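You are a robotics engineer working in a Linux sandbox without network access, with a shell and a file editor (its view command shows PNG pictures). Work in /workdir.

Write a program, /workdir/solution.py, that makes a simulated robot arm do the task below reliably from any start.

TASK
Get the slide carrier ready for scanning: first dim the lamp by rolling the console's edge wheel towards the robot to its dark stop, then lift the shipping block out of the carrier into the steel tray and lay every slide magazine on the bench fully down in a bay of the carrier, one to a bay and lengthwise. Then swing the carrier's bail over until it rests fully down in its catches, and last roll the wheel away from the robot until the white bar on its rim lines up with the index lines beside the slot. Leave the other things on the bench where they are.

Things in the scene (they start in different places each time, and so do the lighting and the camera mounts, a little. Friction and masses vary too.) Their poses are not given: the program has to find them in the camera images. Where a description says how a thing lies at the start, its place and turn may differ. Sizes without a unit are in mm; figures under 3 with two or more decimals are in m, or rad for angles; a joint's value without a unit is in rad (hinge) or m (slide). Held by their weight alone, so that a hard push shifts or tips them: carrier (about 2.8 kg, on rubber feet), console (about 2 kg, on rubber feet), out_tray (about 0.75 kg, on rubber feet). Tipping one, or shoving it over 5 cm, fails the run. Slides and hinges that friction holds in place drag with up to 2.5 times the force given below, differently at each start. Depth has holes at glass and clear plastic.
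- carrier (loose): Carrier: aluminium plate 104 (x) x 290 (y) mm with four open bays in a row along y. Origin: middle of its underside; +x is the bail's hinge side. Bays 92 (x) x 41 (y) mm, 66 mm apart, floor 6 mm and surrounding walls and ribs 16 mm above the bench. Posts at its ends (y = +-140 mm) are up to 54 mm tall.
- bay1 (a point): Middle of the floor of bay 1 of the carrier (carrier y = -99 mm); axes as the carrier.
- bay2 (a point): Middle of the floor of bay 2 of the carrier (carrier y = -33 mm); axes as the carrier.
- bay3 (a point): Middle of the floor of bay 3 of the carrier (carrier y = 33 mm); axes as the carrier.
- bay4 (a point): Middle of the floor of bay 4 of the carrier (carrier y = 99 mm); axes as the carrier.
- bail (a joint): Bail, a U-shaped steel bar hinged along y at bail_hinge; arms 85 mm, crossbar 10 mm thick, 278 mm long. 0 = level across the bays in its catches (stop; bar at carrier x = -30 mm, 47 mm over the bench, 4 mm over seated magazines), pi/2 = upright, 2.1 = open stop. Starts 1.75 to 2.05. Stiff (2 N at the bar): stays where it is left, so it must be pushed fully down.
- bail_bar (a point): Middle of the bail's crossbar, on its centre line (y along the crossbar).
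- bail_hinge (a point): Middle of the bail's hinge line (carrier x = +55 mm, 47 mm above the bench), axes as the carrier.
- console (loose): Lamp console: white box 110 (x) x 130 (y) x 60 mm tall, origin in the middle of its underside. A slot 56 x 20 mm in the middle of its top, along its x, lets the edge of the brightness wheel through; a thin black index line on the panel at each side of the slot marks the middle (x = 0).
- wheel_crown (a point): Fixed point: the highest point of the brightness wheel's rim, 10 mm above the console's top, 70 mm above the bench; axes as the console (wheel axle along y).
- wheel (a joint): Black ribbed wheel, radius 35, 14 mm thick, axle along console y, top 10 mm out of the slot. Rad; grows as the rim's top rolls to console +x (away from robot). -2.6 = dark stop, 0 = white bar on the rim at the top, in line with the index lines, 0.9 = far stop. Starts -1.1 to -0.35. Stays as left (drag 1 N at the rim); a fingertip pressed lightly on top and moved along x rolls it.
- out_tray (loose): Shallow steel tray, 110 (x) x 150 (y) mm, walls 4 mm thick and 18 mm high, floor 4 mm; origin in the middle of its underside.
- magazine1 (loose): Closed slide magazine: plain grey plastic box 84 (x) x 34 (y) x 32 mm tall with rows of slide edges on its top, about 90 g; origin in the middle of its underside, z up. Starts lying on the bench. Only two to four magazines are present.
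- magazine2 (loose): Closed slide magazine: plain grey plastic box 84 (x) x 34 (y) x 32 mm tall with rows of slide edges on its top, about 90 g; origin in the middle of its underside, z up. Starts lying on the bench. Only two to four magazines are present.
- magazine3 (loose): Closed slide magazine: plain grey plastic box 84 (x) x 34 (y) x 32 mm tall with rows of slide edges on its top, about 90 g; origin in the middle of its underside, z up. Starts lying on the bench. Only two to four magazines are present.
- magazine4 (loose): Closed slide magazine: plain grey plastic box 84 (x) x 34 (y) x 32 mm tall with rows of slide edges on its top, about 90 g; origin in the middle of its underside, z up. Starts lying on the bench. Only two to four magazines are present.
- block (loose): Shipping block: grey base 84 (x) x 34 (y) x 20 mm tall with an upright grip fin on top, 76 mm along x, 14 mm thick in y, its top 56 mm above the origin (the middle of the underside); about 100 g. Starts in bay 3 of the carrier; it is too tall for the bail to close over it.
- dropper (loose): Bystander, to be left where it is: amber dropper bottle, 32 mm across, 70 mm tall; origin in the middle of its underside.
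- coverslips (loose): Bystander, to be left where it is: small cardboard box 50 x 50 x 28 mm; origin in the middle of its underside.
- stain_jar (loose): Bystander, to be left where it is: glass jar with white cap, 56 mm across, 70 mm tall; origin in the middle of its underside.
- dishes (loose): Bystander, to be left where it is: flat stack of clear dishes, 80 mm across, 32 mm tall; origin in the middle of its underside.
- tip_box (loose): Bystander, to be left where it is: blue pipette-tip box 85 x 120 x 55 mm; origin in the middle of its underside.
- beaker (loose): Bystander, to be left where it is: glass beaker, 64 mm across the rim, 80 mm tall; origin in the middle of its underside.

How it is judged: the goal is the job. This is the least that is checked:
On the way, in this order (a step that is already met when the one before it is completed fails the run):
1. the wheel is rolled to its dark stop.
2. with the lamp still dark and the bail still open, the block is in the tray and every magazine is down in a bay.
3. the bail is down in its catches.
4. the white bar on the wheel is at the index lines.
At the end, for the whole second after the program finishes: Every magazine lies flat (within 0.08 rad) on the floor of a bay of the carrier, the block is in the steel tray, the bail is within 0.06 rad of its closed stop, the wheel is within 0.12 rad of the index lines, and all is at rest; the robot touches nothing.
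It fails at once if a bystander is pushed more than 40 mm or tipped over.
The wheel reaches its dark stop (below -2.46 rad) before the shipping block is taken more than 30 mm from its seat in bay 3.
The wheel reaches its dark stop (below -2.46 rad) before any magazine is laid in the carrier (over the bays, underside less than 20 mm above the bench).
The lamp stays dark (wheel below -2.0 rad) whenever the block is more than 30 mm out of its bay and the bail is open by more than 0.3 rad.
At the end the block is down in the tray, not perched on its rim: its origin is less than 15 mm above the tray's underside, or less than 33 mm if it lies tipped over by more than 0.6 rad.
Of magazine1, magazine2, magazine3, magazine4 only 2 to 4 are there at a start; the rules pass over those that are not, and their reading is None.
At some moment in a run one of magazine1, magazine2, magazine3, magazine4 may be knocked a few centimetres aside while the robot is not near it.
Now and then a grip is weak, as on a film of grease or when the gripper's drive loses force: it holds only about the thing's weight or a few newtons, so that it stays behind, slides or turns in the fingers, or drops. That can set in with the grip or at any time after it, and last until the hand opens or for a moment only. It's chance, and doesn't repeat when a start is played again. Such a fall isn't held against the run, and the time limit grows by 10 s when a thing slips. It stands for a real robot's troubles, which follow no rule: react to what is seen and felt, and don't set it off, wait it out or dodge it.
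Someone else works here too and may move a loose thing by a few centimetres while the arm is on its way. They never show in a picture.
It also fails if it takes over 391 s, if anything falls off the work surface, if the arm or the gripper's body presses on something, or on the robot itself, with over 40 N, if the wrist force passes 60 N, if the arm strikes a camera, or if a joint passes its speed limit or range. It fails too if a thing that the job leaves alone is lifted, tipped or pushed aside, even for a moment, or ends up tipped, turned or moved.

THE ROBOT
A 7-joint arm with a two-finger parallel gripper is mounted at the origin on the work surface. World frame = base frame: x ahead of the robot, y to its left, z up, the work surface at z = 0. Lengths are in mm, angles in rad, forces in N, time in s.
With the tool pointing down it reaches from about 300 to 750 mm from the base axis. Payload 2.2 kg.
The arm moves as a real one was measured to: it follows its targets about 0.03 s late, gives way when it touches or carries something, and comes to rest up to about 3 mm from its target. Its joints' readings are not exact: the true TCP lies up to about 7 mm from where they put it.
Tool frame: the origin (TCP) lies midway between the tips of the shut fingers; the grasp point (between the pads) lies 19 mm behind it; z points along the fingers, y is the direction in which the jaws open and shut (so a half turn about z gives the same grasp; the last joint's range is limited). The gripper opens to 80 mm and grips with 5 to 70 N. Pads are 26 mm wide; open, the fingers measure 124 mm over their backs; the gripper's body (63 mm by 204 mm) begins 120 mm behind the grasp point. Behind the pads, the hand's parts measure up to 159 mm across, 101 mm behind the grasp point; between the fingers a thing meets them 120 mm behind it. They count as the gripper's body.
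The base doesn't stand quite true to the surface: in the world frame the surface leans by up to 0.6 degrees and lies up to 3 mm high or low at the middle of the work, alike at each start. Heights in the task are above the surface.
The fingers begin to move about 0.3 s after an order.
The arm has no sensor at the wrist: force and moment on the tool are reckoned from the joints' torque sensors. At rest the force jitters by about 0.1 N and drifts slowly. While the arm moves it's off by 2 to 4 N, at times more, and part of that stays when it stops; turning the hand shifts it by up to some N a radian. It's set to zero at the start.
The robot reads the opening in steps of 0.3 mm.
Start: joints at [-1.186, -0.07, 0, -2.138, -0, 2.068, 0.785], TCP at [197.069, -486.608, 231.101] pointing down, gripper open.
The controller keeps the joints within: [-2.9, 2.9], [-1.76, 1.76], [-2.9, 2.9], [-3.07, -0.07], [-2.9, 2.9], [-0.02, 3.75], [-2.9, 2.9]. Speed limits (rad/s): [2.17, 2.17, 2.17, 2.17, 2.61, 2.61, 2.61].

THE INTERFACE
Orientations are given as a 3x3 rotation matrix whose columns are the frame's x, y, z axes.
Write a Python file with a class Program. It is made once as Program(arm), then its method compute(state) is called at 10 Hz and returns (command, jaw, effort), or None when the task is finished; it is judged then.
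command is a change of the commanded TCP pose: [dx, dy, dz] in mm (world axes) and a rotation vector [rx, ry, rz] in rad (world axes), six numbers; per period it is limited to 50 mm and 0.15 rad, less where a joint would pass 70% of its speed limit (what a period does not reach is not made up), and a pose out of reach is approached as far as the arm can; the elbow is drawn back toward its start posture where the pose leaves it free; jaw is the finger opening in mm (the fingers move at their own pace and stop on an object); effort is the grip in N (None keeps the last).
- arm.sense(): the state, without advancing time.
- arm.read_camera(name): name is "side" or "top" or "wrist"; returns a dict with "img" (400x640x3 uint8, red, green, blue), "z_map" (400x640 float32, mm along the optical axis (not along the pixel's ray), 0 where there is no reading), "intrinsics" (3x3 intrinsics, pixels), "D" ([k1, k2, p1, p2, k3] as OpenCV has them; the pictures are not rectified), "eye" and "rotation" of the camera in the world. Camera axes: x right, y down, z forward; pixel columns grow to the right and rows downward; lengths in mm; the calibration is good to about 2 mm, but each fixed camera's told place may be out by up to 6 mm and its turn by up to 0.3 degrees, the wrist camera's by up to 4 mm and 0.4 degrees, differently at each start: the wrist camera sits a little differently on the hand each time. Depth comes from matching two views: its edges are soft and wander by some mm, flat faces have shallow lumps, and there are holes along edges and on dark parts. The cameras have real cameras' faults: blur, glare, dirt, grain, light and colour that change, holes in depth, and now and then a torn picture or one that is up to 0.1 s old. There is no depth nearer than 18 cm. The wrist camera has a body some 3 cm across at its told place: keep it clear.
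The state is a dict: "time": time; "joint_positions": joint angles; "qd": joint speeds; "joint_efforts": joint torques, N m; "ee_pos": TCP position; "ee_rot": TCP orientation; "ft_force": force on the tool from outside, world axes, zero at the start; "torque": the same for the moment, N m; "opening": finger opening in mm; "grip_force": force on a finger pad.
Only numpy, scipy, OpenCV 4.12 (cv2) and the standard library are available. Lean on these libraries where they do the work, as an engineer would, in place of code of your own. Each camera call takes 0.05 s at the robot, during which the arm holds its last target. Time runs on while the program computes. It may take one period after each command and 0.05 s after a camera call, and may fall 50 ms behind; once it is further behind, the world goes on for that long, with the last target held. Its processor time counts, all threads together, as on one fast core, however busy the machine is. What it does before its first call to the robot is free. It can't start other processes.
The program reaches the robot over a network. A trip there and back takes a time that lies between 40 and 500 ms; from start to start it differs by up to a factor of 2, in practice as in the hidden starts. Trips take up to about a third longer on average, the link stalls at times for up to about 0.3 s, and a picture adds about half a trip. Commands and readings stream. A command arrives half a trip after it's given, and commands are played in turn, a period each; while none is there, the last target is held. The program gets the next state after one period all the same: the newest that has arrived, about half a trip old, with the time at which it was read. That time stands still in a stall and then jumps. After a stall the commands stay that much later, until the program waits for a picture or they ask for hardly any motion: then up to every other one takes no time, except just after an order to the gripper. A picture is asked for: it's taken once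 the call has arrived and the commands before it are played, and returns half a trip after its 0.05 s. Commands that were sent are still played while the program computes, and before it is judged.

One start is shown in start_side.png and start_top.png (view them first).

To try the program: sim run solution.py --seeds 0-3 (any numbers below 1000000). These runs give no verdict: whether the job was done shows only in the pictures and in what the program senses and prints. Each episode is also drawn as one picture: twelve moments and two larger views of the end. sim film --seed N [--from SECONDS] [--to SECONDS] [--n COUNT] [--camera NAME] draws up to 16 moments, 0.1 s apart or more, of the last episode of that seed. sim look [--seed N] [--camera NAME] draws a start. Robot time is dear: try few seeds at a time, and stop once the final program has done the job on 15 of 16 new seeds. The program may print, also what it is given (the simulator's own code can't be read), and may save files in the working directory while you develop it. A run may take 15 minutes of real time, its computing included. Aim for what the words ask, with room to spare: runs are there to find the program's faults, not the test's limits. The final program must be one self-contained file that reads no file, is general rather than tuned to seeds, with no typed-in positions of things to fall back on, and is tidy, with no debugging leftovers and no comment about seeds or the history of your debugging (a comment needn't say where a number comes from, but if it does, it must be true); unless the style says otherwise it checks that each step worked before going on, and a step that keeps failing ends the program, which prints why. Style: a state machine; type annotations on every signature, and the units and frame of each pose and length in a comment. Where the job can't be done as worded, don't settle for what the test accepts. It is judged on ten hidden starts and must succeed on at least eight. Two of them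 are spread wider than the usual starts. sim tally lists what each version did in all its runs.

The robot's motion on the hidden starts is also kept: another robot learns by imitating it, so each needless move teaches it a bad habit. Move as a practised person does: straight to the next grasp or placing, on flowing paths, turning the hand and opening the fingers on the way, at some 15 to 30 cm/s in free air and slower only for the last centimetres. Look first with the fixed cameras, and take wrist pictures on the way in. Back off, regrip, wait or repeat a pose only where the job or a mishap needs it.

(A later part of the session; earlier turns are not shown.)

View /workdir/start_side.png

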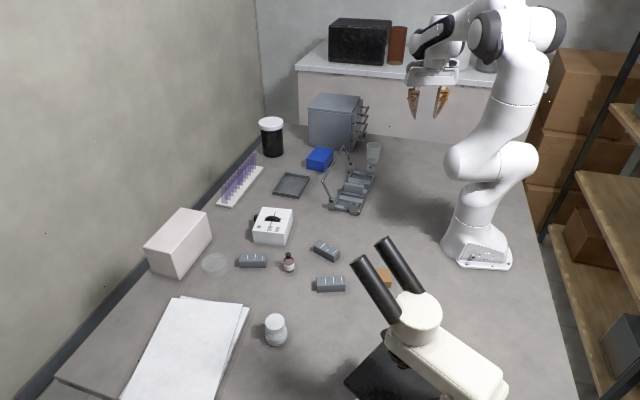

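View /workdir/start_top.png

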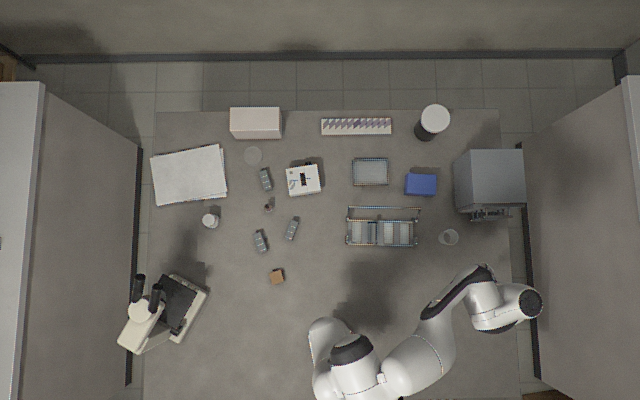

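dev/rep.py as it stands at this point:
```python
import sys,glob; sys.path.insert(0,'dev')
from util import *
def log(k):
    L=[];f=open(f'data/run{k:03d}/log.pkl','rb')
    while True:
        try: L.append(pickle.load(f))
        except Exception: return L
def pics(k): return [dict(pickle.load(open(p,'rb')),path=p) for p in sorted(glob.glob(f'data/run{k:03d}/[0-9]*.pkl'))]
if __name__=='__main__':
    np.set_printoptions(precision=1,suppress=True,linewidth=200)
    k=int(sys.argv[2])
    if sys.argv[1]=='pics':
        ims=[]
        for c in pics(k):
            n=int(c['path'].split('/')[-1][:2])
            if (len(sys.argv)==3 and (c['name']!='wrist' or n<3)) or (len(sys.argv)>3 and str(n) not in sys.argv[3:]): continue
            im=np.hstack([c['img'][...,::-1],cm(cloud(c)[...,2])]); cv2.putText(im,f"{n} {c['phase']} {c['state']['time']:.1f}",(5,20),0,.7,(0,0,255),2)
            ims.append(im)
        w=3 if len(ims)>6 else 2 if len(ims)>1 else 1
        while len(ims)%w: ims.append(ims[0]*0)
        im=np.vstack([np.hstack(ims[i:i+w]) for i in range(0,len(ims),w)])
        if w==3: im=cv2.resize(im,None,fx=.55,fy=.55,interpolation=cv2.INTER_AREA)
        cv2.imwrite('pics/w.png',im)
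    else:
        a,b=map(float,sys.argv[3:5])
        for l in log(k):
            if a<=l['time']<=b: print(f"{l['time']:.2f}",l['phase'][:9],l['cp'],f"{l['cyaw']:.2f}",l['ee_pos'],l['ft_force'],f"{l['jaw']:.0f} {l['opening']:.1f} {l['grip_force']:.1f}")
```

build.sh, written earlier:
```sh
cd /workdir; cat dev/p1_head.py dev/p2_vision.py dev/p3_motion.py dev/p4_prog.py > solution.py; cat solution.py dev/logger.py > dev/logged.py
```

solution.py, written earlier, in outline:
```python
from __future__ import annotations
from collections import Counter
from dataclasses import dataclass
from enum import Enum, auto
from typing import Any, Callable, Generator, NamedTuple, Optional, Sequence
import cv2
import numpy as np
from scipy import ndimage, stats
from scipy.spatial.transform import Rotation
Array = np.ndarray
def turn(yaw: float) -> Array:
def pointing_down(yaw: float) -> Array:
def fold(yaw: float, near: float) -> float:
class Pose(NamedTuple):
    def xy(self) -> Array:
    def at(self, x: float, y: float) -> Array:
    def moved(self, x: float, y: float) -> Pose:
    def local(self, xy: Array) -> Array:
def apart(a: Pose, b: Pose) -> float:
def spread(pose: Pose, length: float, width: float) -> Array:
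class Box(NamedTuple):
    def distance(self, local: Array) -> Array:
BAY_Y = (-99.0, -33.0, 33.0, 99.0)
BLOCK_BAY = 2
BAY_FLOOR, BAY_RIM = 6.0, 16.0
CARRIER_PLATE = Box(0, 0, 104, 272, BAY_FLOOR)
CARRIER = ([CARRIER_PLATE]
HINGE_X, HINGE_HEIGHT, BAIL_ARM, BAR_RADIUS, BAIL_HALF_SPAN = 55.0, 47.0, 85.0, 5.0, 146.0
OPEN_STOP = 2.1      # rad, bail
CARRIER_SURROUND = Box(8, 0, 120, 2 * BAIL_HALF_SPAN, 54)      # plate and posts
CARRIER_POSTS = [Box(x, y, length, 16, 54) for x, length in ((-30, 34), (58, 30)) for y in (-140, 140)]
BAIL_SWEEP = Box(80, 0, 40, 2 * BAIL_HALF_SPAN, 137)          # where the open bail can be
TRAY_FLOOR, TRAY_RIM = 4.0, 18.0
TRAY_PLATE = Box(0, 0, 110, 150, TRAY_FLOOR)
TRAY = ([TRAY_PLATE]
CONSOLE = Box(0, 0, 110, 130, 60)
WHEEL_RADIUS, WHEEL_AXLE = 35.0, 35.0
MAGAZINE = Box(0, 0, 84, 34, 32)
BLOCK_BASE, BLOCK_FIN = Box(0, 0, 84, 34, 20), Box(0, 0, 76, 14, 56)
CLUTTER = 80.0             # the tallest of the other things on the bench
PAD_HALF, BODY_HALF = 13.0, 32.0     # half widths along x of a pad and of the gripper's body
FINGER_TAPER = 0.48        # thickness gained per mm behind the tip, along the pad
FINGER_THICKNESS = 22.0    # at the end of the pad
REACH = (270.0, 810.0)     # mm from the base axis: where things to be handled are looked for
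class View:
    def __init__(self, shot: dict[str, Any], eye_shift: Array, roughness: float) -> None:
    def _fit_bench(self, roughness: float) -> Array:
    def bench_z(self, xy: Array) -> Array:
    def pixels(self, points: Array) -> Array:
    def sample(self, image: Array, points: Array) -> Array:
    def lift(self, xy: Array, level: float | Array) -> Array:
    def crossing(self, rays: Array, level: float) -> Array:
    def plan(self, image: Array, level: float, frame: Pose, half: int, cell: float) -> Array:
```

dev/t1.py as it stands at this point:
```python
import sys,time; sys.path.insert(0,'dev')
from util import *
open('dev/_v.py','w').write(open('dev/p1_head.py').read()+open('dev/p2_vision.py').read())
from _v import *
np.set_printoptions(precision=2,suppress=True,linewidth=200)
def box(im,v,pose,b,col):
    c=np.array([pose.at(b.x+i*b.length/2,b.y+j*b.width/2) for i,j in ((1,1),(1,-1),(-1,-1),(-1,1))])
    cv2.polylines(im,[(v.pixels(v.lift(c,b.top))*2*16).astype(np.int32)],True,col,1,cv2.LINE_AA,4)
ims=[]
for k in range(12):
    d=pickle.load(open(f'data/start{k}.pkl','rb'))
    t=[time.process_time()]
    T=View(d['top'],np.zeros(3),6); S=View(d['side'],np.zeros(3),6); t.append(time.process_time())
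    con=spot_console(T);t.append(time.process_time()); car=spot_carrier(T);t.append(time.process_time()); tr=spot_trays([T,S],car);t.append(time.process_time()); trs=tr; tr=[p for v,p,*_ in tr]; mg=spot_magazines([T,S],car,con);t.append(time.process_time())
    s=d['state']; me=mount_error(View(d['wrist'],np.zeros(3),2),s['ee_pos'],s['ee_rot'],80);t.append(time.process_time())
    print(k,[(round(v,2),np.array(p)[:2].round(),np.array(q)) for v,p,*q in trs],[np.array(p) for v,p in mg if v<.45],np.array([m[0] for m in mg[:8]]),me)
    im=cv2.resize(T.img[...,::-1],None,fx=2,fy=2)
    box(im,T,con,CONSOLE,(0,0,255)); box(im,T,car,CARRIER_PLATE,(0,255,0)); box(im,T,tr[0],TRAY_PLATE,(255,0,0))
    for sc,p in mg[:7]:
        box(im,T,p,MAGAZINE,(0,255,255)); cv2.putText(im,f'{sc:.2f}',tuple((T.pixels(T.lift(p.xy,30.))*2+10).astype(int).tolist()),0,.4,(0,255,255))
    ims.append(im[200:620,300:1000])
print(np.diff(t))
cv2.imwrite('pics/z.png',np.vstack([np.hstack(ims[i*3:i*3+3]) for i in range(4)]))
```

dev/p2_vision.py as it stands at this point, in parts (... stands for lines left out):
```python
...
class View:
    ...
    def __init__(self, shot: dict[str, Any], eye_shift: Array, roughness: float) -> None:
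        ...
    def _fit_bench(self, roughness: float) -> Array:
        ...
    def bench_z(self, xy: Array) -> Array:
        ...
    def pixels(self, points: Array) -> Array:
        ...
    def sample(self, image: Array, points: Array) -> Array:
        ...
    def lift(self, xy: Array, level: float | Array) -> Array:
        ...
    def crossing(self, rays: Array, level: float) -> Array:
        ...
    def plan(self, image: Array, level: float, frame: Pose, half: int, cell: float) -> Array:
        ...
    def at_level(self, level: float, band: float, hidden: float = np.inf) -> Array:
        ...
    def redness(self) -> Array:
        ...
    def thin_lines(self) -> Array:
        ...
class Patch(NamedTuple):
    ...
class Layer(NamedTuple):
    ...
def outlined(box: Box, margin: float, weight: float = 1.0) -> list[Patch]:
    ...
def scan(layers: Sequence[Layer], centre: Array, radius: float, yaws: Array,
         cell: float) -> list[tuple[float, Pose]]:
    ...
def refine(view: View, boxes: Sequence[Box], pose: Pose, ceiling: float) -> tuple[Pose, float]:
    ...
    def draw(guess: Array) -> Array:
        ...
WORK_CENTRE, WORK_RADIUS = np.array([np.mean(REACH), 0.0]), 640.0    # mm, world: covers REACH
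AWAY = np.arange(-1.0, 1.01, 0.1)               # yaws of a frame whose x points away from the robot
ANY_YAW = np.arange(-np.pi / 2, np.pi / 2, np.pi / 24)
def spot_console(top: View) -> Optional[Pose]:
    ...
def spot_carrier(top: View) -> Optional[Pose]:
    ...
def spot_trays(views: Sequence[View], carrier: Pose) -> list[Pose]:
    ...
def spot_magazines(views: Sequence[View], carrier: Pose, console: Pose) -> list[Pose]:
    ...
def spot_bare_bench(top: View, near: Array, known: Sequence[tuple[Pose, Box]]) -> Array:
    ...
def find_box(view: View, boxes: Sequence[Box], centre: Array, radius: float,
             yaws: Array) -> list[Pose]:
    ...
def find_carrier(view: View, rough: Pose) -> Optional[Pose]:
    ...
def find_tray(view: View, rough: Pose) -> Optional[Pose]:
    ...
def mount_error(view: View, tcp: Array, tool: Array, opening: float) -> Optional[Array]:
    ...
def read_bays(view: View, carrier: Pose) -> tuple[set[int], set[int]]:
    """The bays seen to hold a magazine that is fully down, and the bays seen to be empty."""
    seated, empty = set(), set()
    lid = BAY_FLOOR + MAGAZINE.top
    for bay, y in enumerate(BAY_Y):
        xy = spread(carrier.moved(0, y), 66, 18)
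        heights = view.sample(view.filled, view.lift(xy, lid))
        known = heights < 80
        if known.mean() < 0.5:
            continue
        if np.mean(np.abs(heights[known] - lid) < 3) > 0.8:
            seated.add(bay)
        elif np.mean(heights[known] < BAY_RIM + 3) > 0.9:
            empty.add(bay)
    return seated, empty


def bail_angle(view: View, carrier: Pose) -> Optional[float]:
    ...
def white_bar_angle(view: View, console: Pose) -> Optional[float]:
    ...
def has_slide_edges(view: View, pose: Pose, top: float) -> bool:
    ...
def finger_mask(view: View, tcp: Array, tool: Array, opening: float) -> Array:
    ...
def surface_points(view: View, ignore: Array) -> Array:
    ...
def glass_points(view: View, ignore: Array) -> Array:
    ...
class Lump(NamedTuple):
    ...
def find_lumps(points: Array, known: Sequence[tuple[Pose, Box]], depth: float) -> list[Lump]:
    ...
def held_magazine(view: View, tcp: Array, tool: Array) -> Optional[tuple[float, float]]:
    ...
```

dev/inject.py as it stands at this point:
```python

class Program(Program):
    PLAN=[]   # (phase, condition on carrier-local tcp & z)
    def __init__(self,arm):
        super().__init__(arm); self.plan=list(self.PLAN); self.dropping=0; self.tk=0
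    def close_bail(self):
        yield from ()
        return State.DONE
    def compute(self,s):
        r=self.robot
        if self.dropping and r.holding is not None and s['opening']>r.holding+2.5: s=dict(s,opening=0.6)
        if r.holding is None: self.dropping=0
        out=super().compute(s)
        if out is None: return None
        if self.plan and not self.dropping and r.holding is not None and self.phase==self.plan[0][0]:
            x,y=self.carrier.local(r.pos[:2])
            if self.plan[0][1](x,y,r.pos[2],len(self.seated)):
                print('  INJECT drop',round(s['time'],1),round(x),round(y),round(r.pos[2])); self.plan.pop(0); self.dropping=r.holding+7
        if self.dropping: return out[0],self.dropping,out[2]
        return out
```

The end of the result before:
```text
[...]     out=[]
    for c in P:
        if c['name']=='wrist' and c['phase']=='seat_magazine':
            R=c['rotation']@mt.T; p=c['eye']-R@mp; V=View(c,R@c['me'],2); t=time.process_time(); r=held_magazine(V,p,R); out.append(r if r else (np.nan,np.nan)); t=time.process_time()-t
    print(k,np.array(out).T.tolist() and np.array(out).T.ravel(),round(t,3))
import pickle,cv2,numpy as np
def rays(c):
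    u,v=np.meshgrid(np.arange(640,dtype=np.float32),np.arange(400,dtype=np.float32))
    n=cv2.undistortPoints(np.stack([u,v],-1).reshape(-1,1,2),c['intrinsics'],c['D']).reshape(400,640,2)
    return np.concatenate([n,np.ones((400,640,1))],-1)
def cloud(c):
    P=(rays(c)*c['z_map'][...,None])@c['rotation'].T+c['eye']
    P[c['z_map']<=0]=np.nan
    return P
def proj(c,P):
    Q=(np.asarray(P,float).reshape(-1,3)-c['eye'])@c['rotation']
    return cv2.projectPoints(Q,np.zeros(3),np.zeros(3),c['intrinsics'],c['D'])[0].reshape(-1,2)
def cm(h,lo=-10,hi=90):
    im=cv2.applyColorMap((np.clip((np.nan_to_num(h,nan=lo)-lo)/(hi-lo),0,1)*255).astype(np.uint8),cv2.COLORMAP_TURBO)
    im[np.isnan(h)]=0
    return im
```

```bash
cd /workdir && cat > dev/t7.py <<'E'
import sys,time; sys.path.insert(0,'dev'); sys.path.insert(0,'.')
from rep import *
from solution import *
def holes(V,pose,top):
    h=cv2.blur(np.isnan(V.height).astype(np.float32),(5,5))
    return round(float(np.nanmean(V.sample(h,V.lift(spread(pose,66,16),top)))),2)
ims=[]
for k in map(int,sys.argv[1:]):
    P=pics(k); W=[c for c in P if c['name']=='wrist']
    if not W: continue
    c0=W[0]; s=c0['state']; mt=s['ee_rot'].T@c0['rotation']
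    a=[];b=[]
    for c in P:
        if 'known' not in c: continue
        if c['name']=='wrist' and c['phase'] in('pick_magazine','check_load'):
            R=c['rotation']@mt.T; V=View(c,R@c['me'],2); car=Pose(*c['known']['carrier'])
            if c['phase']=='pick_magazine':
                a+=[holes(V,p,32) for p in find_box(V,[MAGAZINE],c['eye'][:2],85.,ANY_YAW[::2])[:1]]
            else:
                car=find_carrier(V,car)
                if car: b+=[holes(V,car.moved(0,BAY_Y[i]),38) for i in read_bays(V,car)[0]]
    print(k,'bench',a,'bays',b)
    T=[c for c in P if c['name']=='top' and c['phase']=='seat_magazine']
    if T and len(ims)<6 and k>=8:
        c=T[0]; V=View(c,np.zeros(3),6); K=c['known']; car=Pose(*K['carrier'])
        t=time.process_time(); xy=spot_bare_bench(V,c['state']['ee_pos'][:2],[(car,CARRIER_SURROUND),(car,BAIL_SWEEP),(Pose(*K['console']),CONSOLE),(Pose(*K['trays'][0]),TRAY_PLATE)]); print('  spot',xy.round(),time.process_time()-t)
        im=V.img[...,::-1].copy(); an=np.linspace(0,6.28,40); cv2.polylines(im,[V.pixels(V.lift(xy+90*np.c_[np.cos(an),np.sin(an)],0.)).astype(np.int32)],True,(0,0,255)); ims.append(im)
while len(ims)%3: ims.append(ims[0]*0)
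cv2.imwrite('pics/w.png',np.vstack([np.hstack(ims[i:i+3]) for i in range(0,len(ims),3)]))
E
python3 dev/t7.py $(seq 0 17) 2>&1 | grep -v Warn
```

View /workdir/pics/w.png

```text
0 bench [0.2, 0.23, 0.23, 0.22] bays [0.14, 0.2, 0.23, 0.24]
1 bench [0.24, 0.19] bays [0.21, 0.16]
2 bench [0.14, 0.17, 0.15] bays [0.21, 0.14, 0.13]
3 bench [0.16, 0.13, 0.15, 0.17] bays [0.14, 0.17, 0.22, 0.14]
4 bench [0.18, 0.19, 0.17] bays [0.14, 0.23, 0.23]
5 bench [0.21, 0.2, 0.22] bays [0.22, 0.18, 0.21]
6 bench [0.17, 0.17, 0.34, 0.18] bays [0.12, 0.23, 0.18, 0.2]
7 bench [0.21, 0.18, 0.21, 0.16, 0.2] bays [0.21, 0.22, 0.23, 0.21]
8 bench [] bays []
9 bench [] bays []
10 bench [] bays []
11 bench [] bays []
12 bench [0.21, 0.23, 0.18] bays [0.22, 0.21, 0.21]
  spot [ 330. -286.] 0.010880355000000286
13 bench [0.22, 0.13, 0.18, 0.19] bays [0.2, 0.18, 0.16, 0.18]
  spot [ 250. -333.] 0.010710226000000045
14 bench [0.14, 0.19, 0.19] bays [0.16, 0.22, 0.13]
  spot [ 253. -302.] 0.012519204999999811
15 bench [0.19, 0.23, 0.22] bays [0.13, 0.22, 0.23]
  spot [ 254. -268.] 0.010699205999999961
16 bench [0.14, 0.19, 0.19, 0.15, 0.0, 0.0, 0.0, 0.0] bays []
  spot [560.  97.] 0.009935226999999713
17 bench [0.18, 0.22, 0.22, 0.2, 0.0, 0.01, 0.0, 0.0, 0.0, 0.0, 0.0, 0.0] bays []
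  spot [496.  66.] 0.010387075999999773
```

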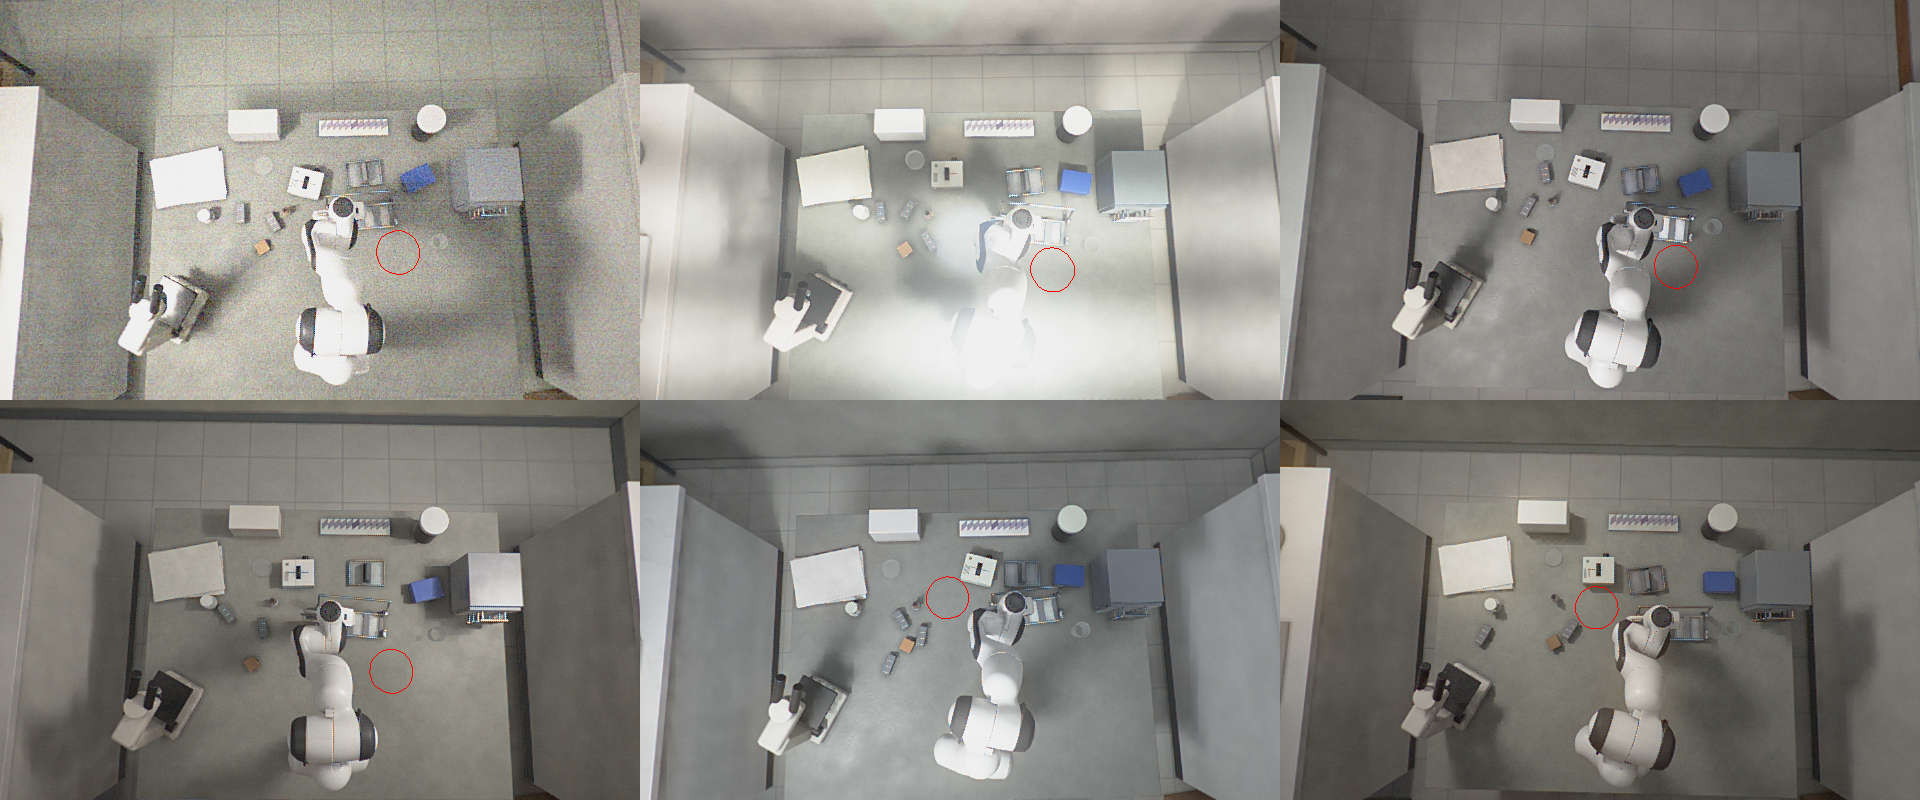

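```bash
cd /workdir && python3 - <<'E'
def sub(path,a,b):
    s=open(path).read(); assert s.count(a)==1,(path,a,s.count(a)); open(path,'w').write(s.replace(a,b))
sub('dev/p2_vision.py',"""        if np.mean(np.abs(heights[known] - lid) < 3) > 0.8:
""","""        if (np.mean(np.abs(heights[known] - lid) < 3) > 0.8
                and has_slide_edges(view, carrier.moved(0, y), lid)):
""")
sub('dev/p2_vision.py','"""The bays seen to hold a magazine that is fully down, and the bays seen to be empty."""','"""The bays seen to hold an upright magazine that is fully down, and those seen to be empty."""')
sub('dev/inject.py',"""    def close_bail(self):
        yield from ()
        return State.DONE
""","")
E
sh dev/build.sh
cat dev/logged.py dev/inject.py > dev/injA.py; echo "Program.PLAN=[('seat_magazine',lambda x,y,z,n:n==0 and y<190 and z>100),('seat_magazine',lambda x,y,z,n:n==1 and y<330 and z>100),('seat_magazine',lambda x,y,z,n:n==2 and y<110 and z>100)]" >> dev/injA.py
sim run dev/injA.py --seeds 1,3 2>&1 | tail -150
```

```text
seed 1: ran (105.12 s, 0.75 s of it while the program computed)
  peaks (forces smoothed over 0.04 s; joint_speed as a share of its limit): {'wrist_N': 12.89, 'joint_speed': 0.52}; upsets: ['magazine3 knocked at 67.1 s']
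  printed:
    LOG 18
      mount_error [2.75, 2.5, 0.0]
     stroke -36.0 [-31.2   2.5  -0.5  68.2] y -0.4
     stroke -36.0 [-29.9   4.    2.4  70.1] y -0.1
     stroke -36.0 [-25.6   5.4   5.6  69.5] y 0.1
      plan_grasp [ 3.  36.2 31.7]
      plan_grasp [ 3. 14. 52.]
      INJECT drop 26.6 3 179 107
      held_magazine None
    27.4 s, SEAT_MAGAZINE: the magazine slipped out of the fingers
      read_bays (set(), {1, 2})
      plan_grasp [11.  28.1 51.9]
      held_magazine [-13.81, 20.27]
      plan_grasp [ 3. 14. 52.]
      INJECT drop 41.2 -14 320 106
    42.3 s, SEAT_MAGAZINE: the magazine slipped out of the fingers
    47.0 s, PICK_MAGAZINE: the magazine had tipped over
    51.8 s, PICK_MAGAZINE: the magazine had tipped over
    56.5 s, PICK_MAGAZINE: the magazine had tipped over
      plan_grasp [ 3. 14. 52.]
      held_magazine [-2.5, 13.45]
      plan_grasp [ 3. 14. 52.]
      INJECT drop 73.1 -17 85 106
    74.1 s, SEAT_MAGAZINE: the magazine slipped out of the fingers
      read_bays ({2, 3}, {0, 1})
    75.0 s, PICK_MAGAZINE: no magazine where one was expected
      plan_grasp [ 3. 14. 52.]
      held_magazine [-4.5, 12.92]
      read_bays ({1, 2, 3}, {0})
      bail_angle 1.84
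     stroke 27.6 [29.3  1.9 -1.4 69.6] y -0.3
     stroke 29.1 [31.2  1.8 -1.6 70. ] y -0.4
     stroke 28.4 [30.6  1.  -1.6 69.9] y -0.3
      white_bar_angle 0.03
    103.2 s: done, 3 magazines loaded.
seed 3: ran (104.96 s, 0.88 s of it while the program computed)
  peaks (forces smoothed over 0.04 s; joint_speed as a share of its limit): {'wrist_N': 14.52, 'joint_speed': 0.42}; upsets: ['magazine1 was moved 25 mm at 3.6 s', 'magazine4 knocked at 32.2 s']
  printed:
    LOG 19
      mount_error [1.62, -0.5, 0.0]
     stroke -36.0 [-31.4   0.8  -0.4  68.7] y -0.3
     stroke -36.0 [-33.    1.   -0.3  70.1] y -0.2
     stroke -36.0 [-22.6   8.9   8.6  69.6] y 0.1
      plan_grasp [ 3.  36.5 32.4]
    16.6 s, STOW_BLOCK: the block slipped out of the fingers
      plan_grasp [ 3.  36.5 32.6]
      plan_grasp [ 3. 14. 52.]
      INJECT drop 29.8 7 175 106
    30.7 s, SEAT_MAGAZINE: the magazine slipped out of the fingers
      read_bays (set(), {1, 2})
      plan_grasp [ 3.  32.2 40.5]
      held_magazine [-6.3, 25.15]
      plan_grasp [ 3. 14. 52.]
      INJECT drop 43.4 -12 314 106
    44.3 s, SEAT_MAGAZINE: the magazine slipped out of the fingers
    48.4 s, PICK_MAGAZINE: the magazine had tipped over
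    52.8 s, PICK_MAGAZINE: the magazine had tipped over
    57.3 s, PICK_MAGAZINE: the magazine had tipped over
      plan_grasp [ 3. 14. 52.]
      held_magazine [-3.0, 12.83]
      plan_grasp [ 3. 14. 52.]
      INJECT drop 74.9 -32 87 106
    75.8 s, SEAT_MAGAZINE: the magazine slipped out of the fingers
      read_bays ({2, 3}, {0})
      plan_grasp [ 3.  30.  48.5]
      held_magazine [-7.67, 22.78]
      read_bays ({1, 2, 3}, {0})
      bail_angle 1.82
     stroke 27.6 [29.4 -1.1 -1.3 69.8] y 0.2
     stroke 29.0 [31.1  2.6 -1.4 69.9] y 0.0
     stroke 28.5 [30.6  1.7 -1.4 69.9] y 0.0
      white_bar_angle 0.09
     stroke -6.3 [-2.1  1.6  2.7 70.1] y 0.4
      white_bar_angle -0.0
    103.2 s: done, 3 magazines loaded.
seed 1 drawn, picture: /workdir/pics/film_35_1.png
seed 3 drawn, picture: /workdir/pics/film_35_3.png
2 run
```

View /workdir/pics/film_35_1.png

```bash
cd /workdir && python3 dev/rep.py pics 18; cp pics/w.png pics/w18.png; python3 dev/rep.py pics 19; sim tally | tail -3
```

View /workdir/pics/w18.png

View /workdir/pics/w.png

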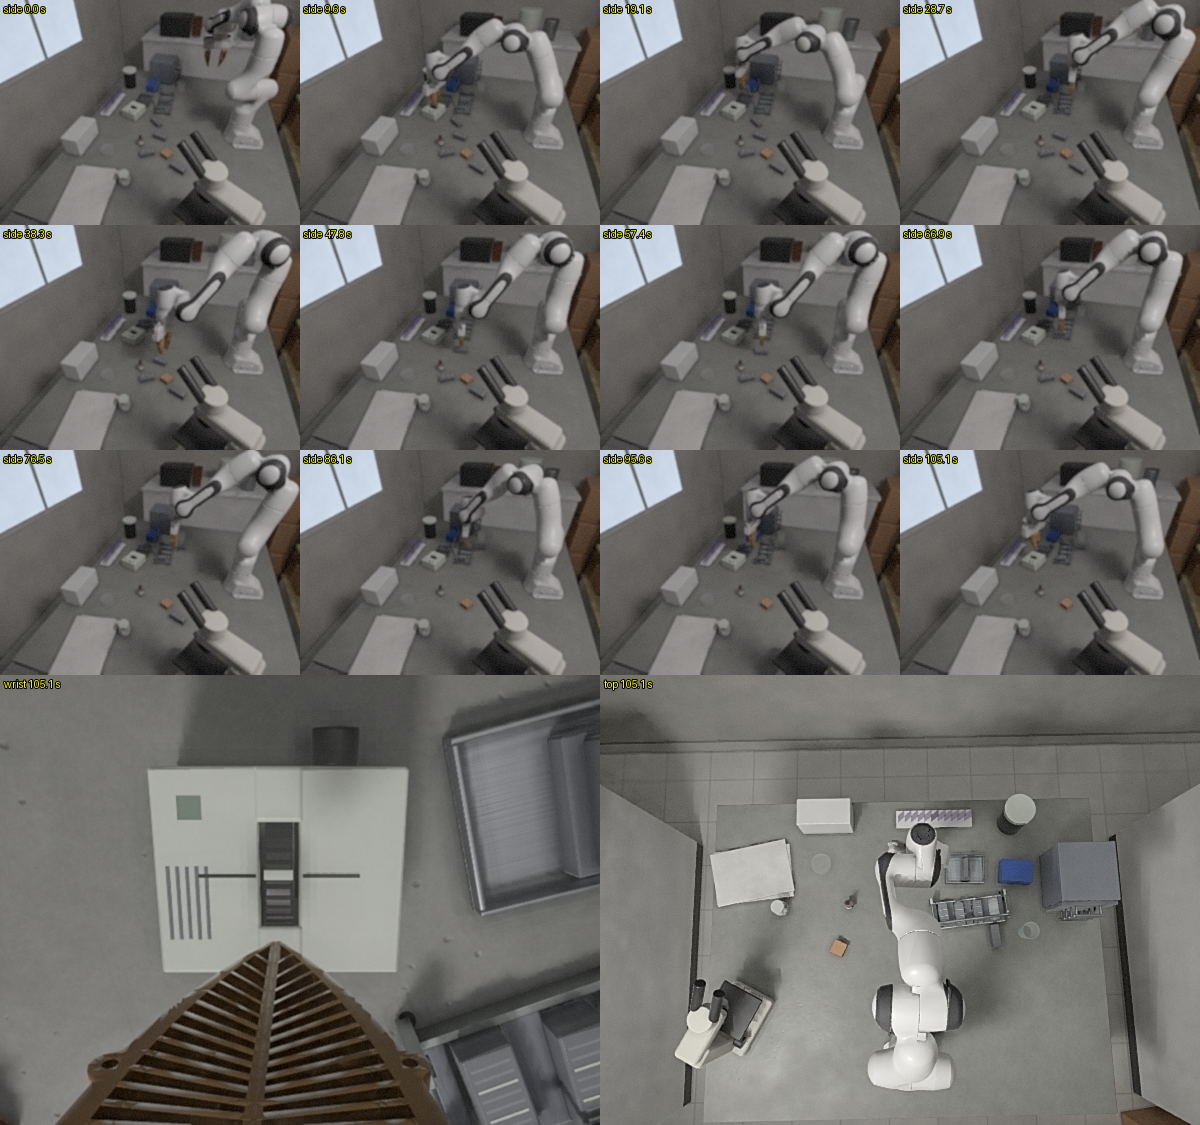

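```text
version 11, dev/injB.py: 1 runs, on seeds 3; peak wrist force 14 N, highest fall 78 mm, largest shift of a thing to be left alone 53 mm
version 12, dev/injA.py: 2 runs, on seeds 1,3; peak wrist force 14 N, highest fall 69 mm, largest shift of a thing to be left alone 0 mm
The program as it stands hasn't run.
```

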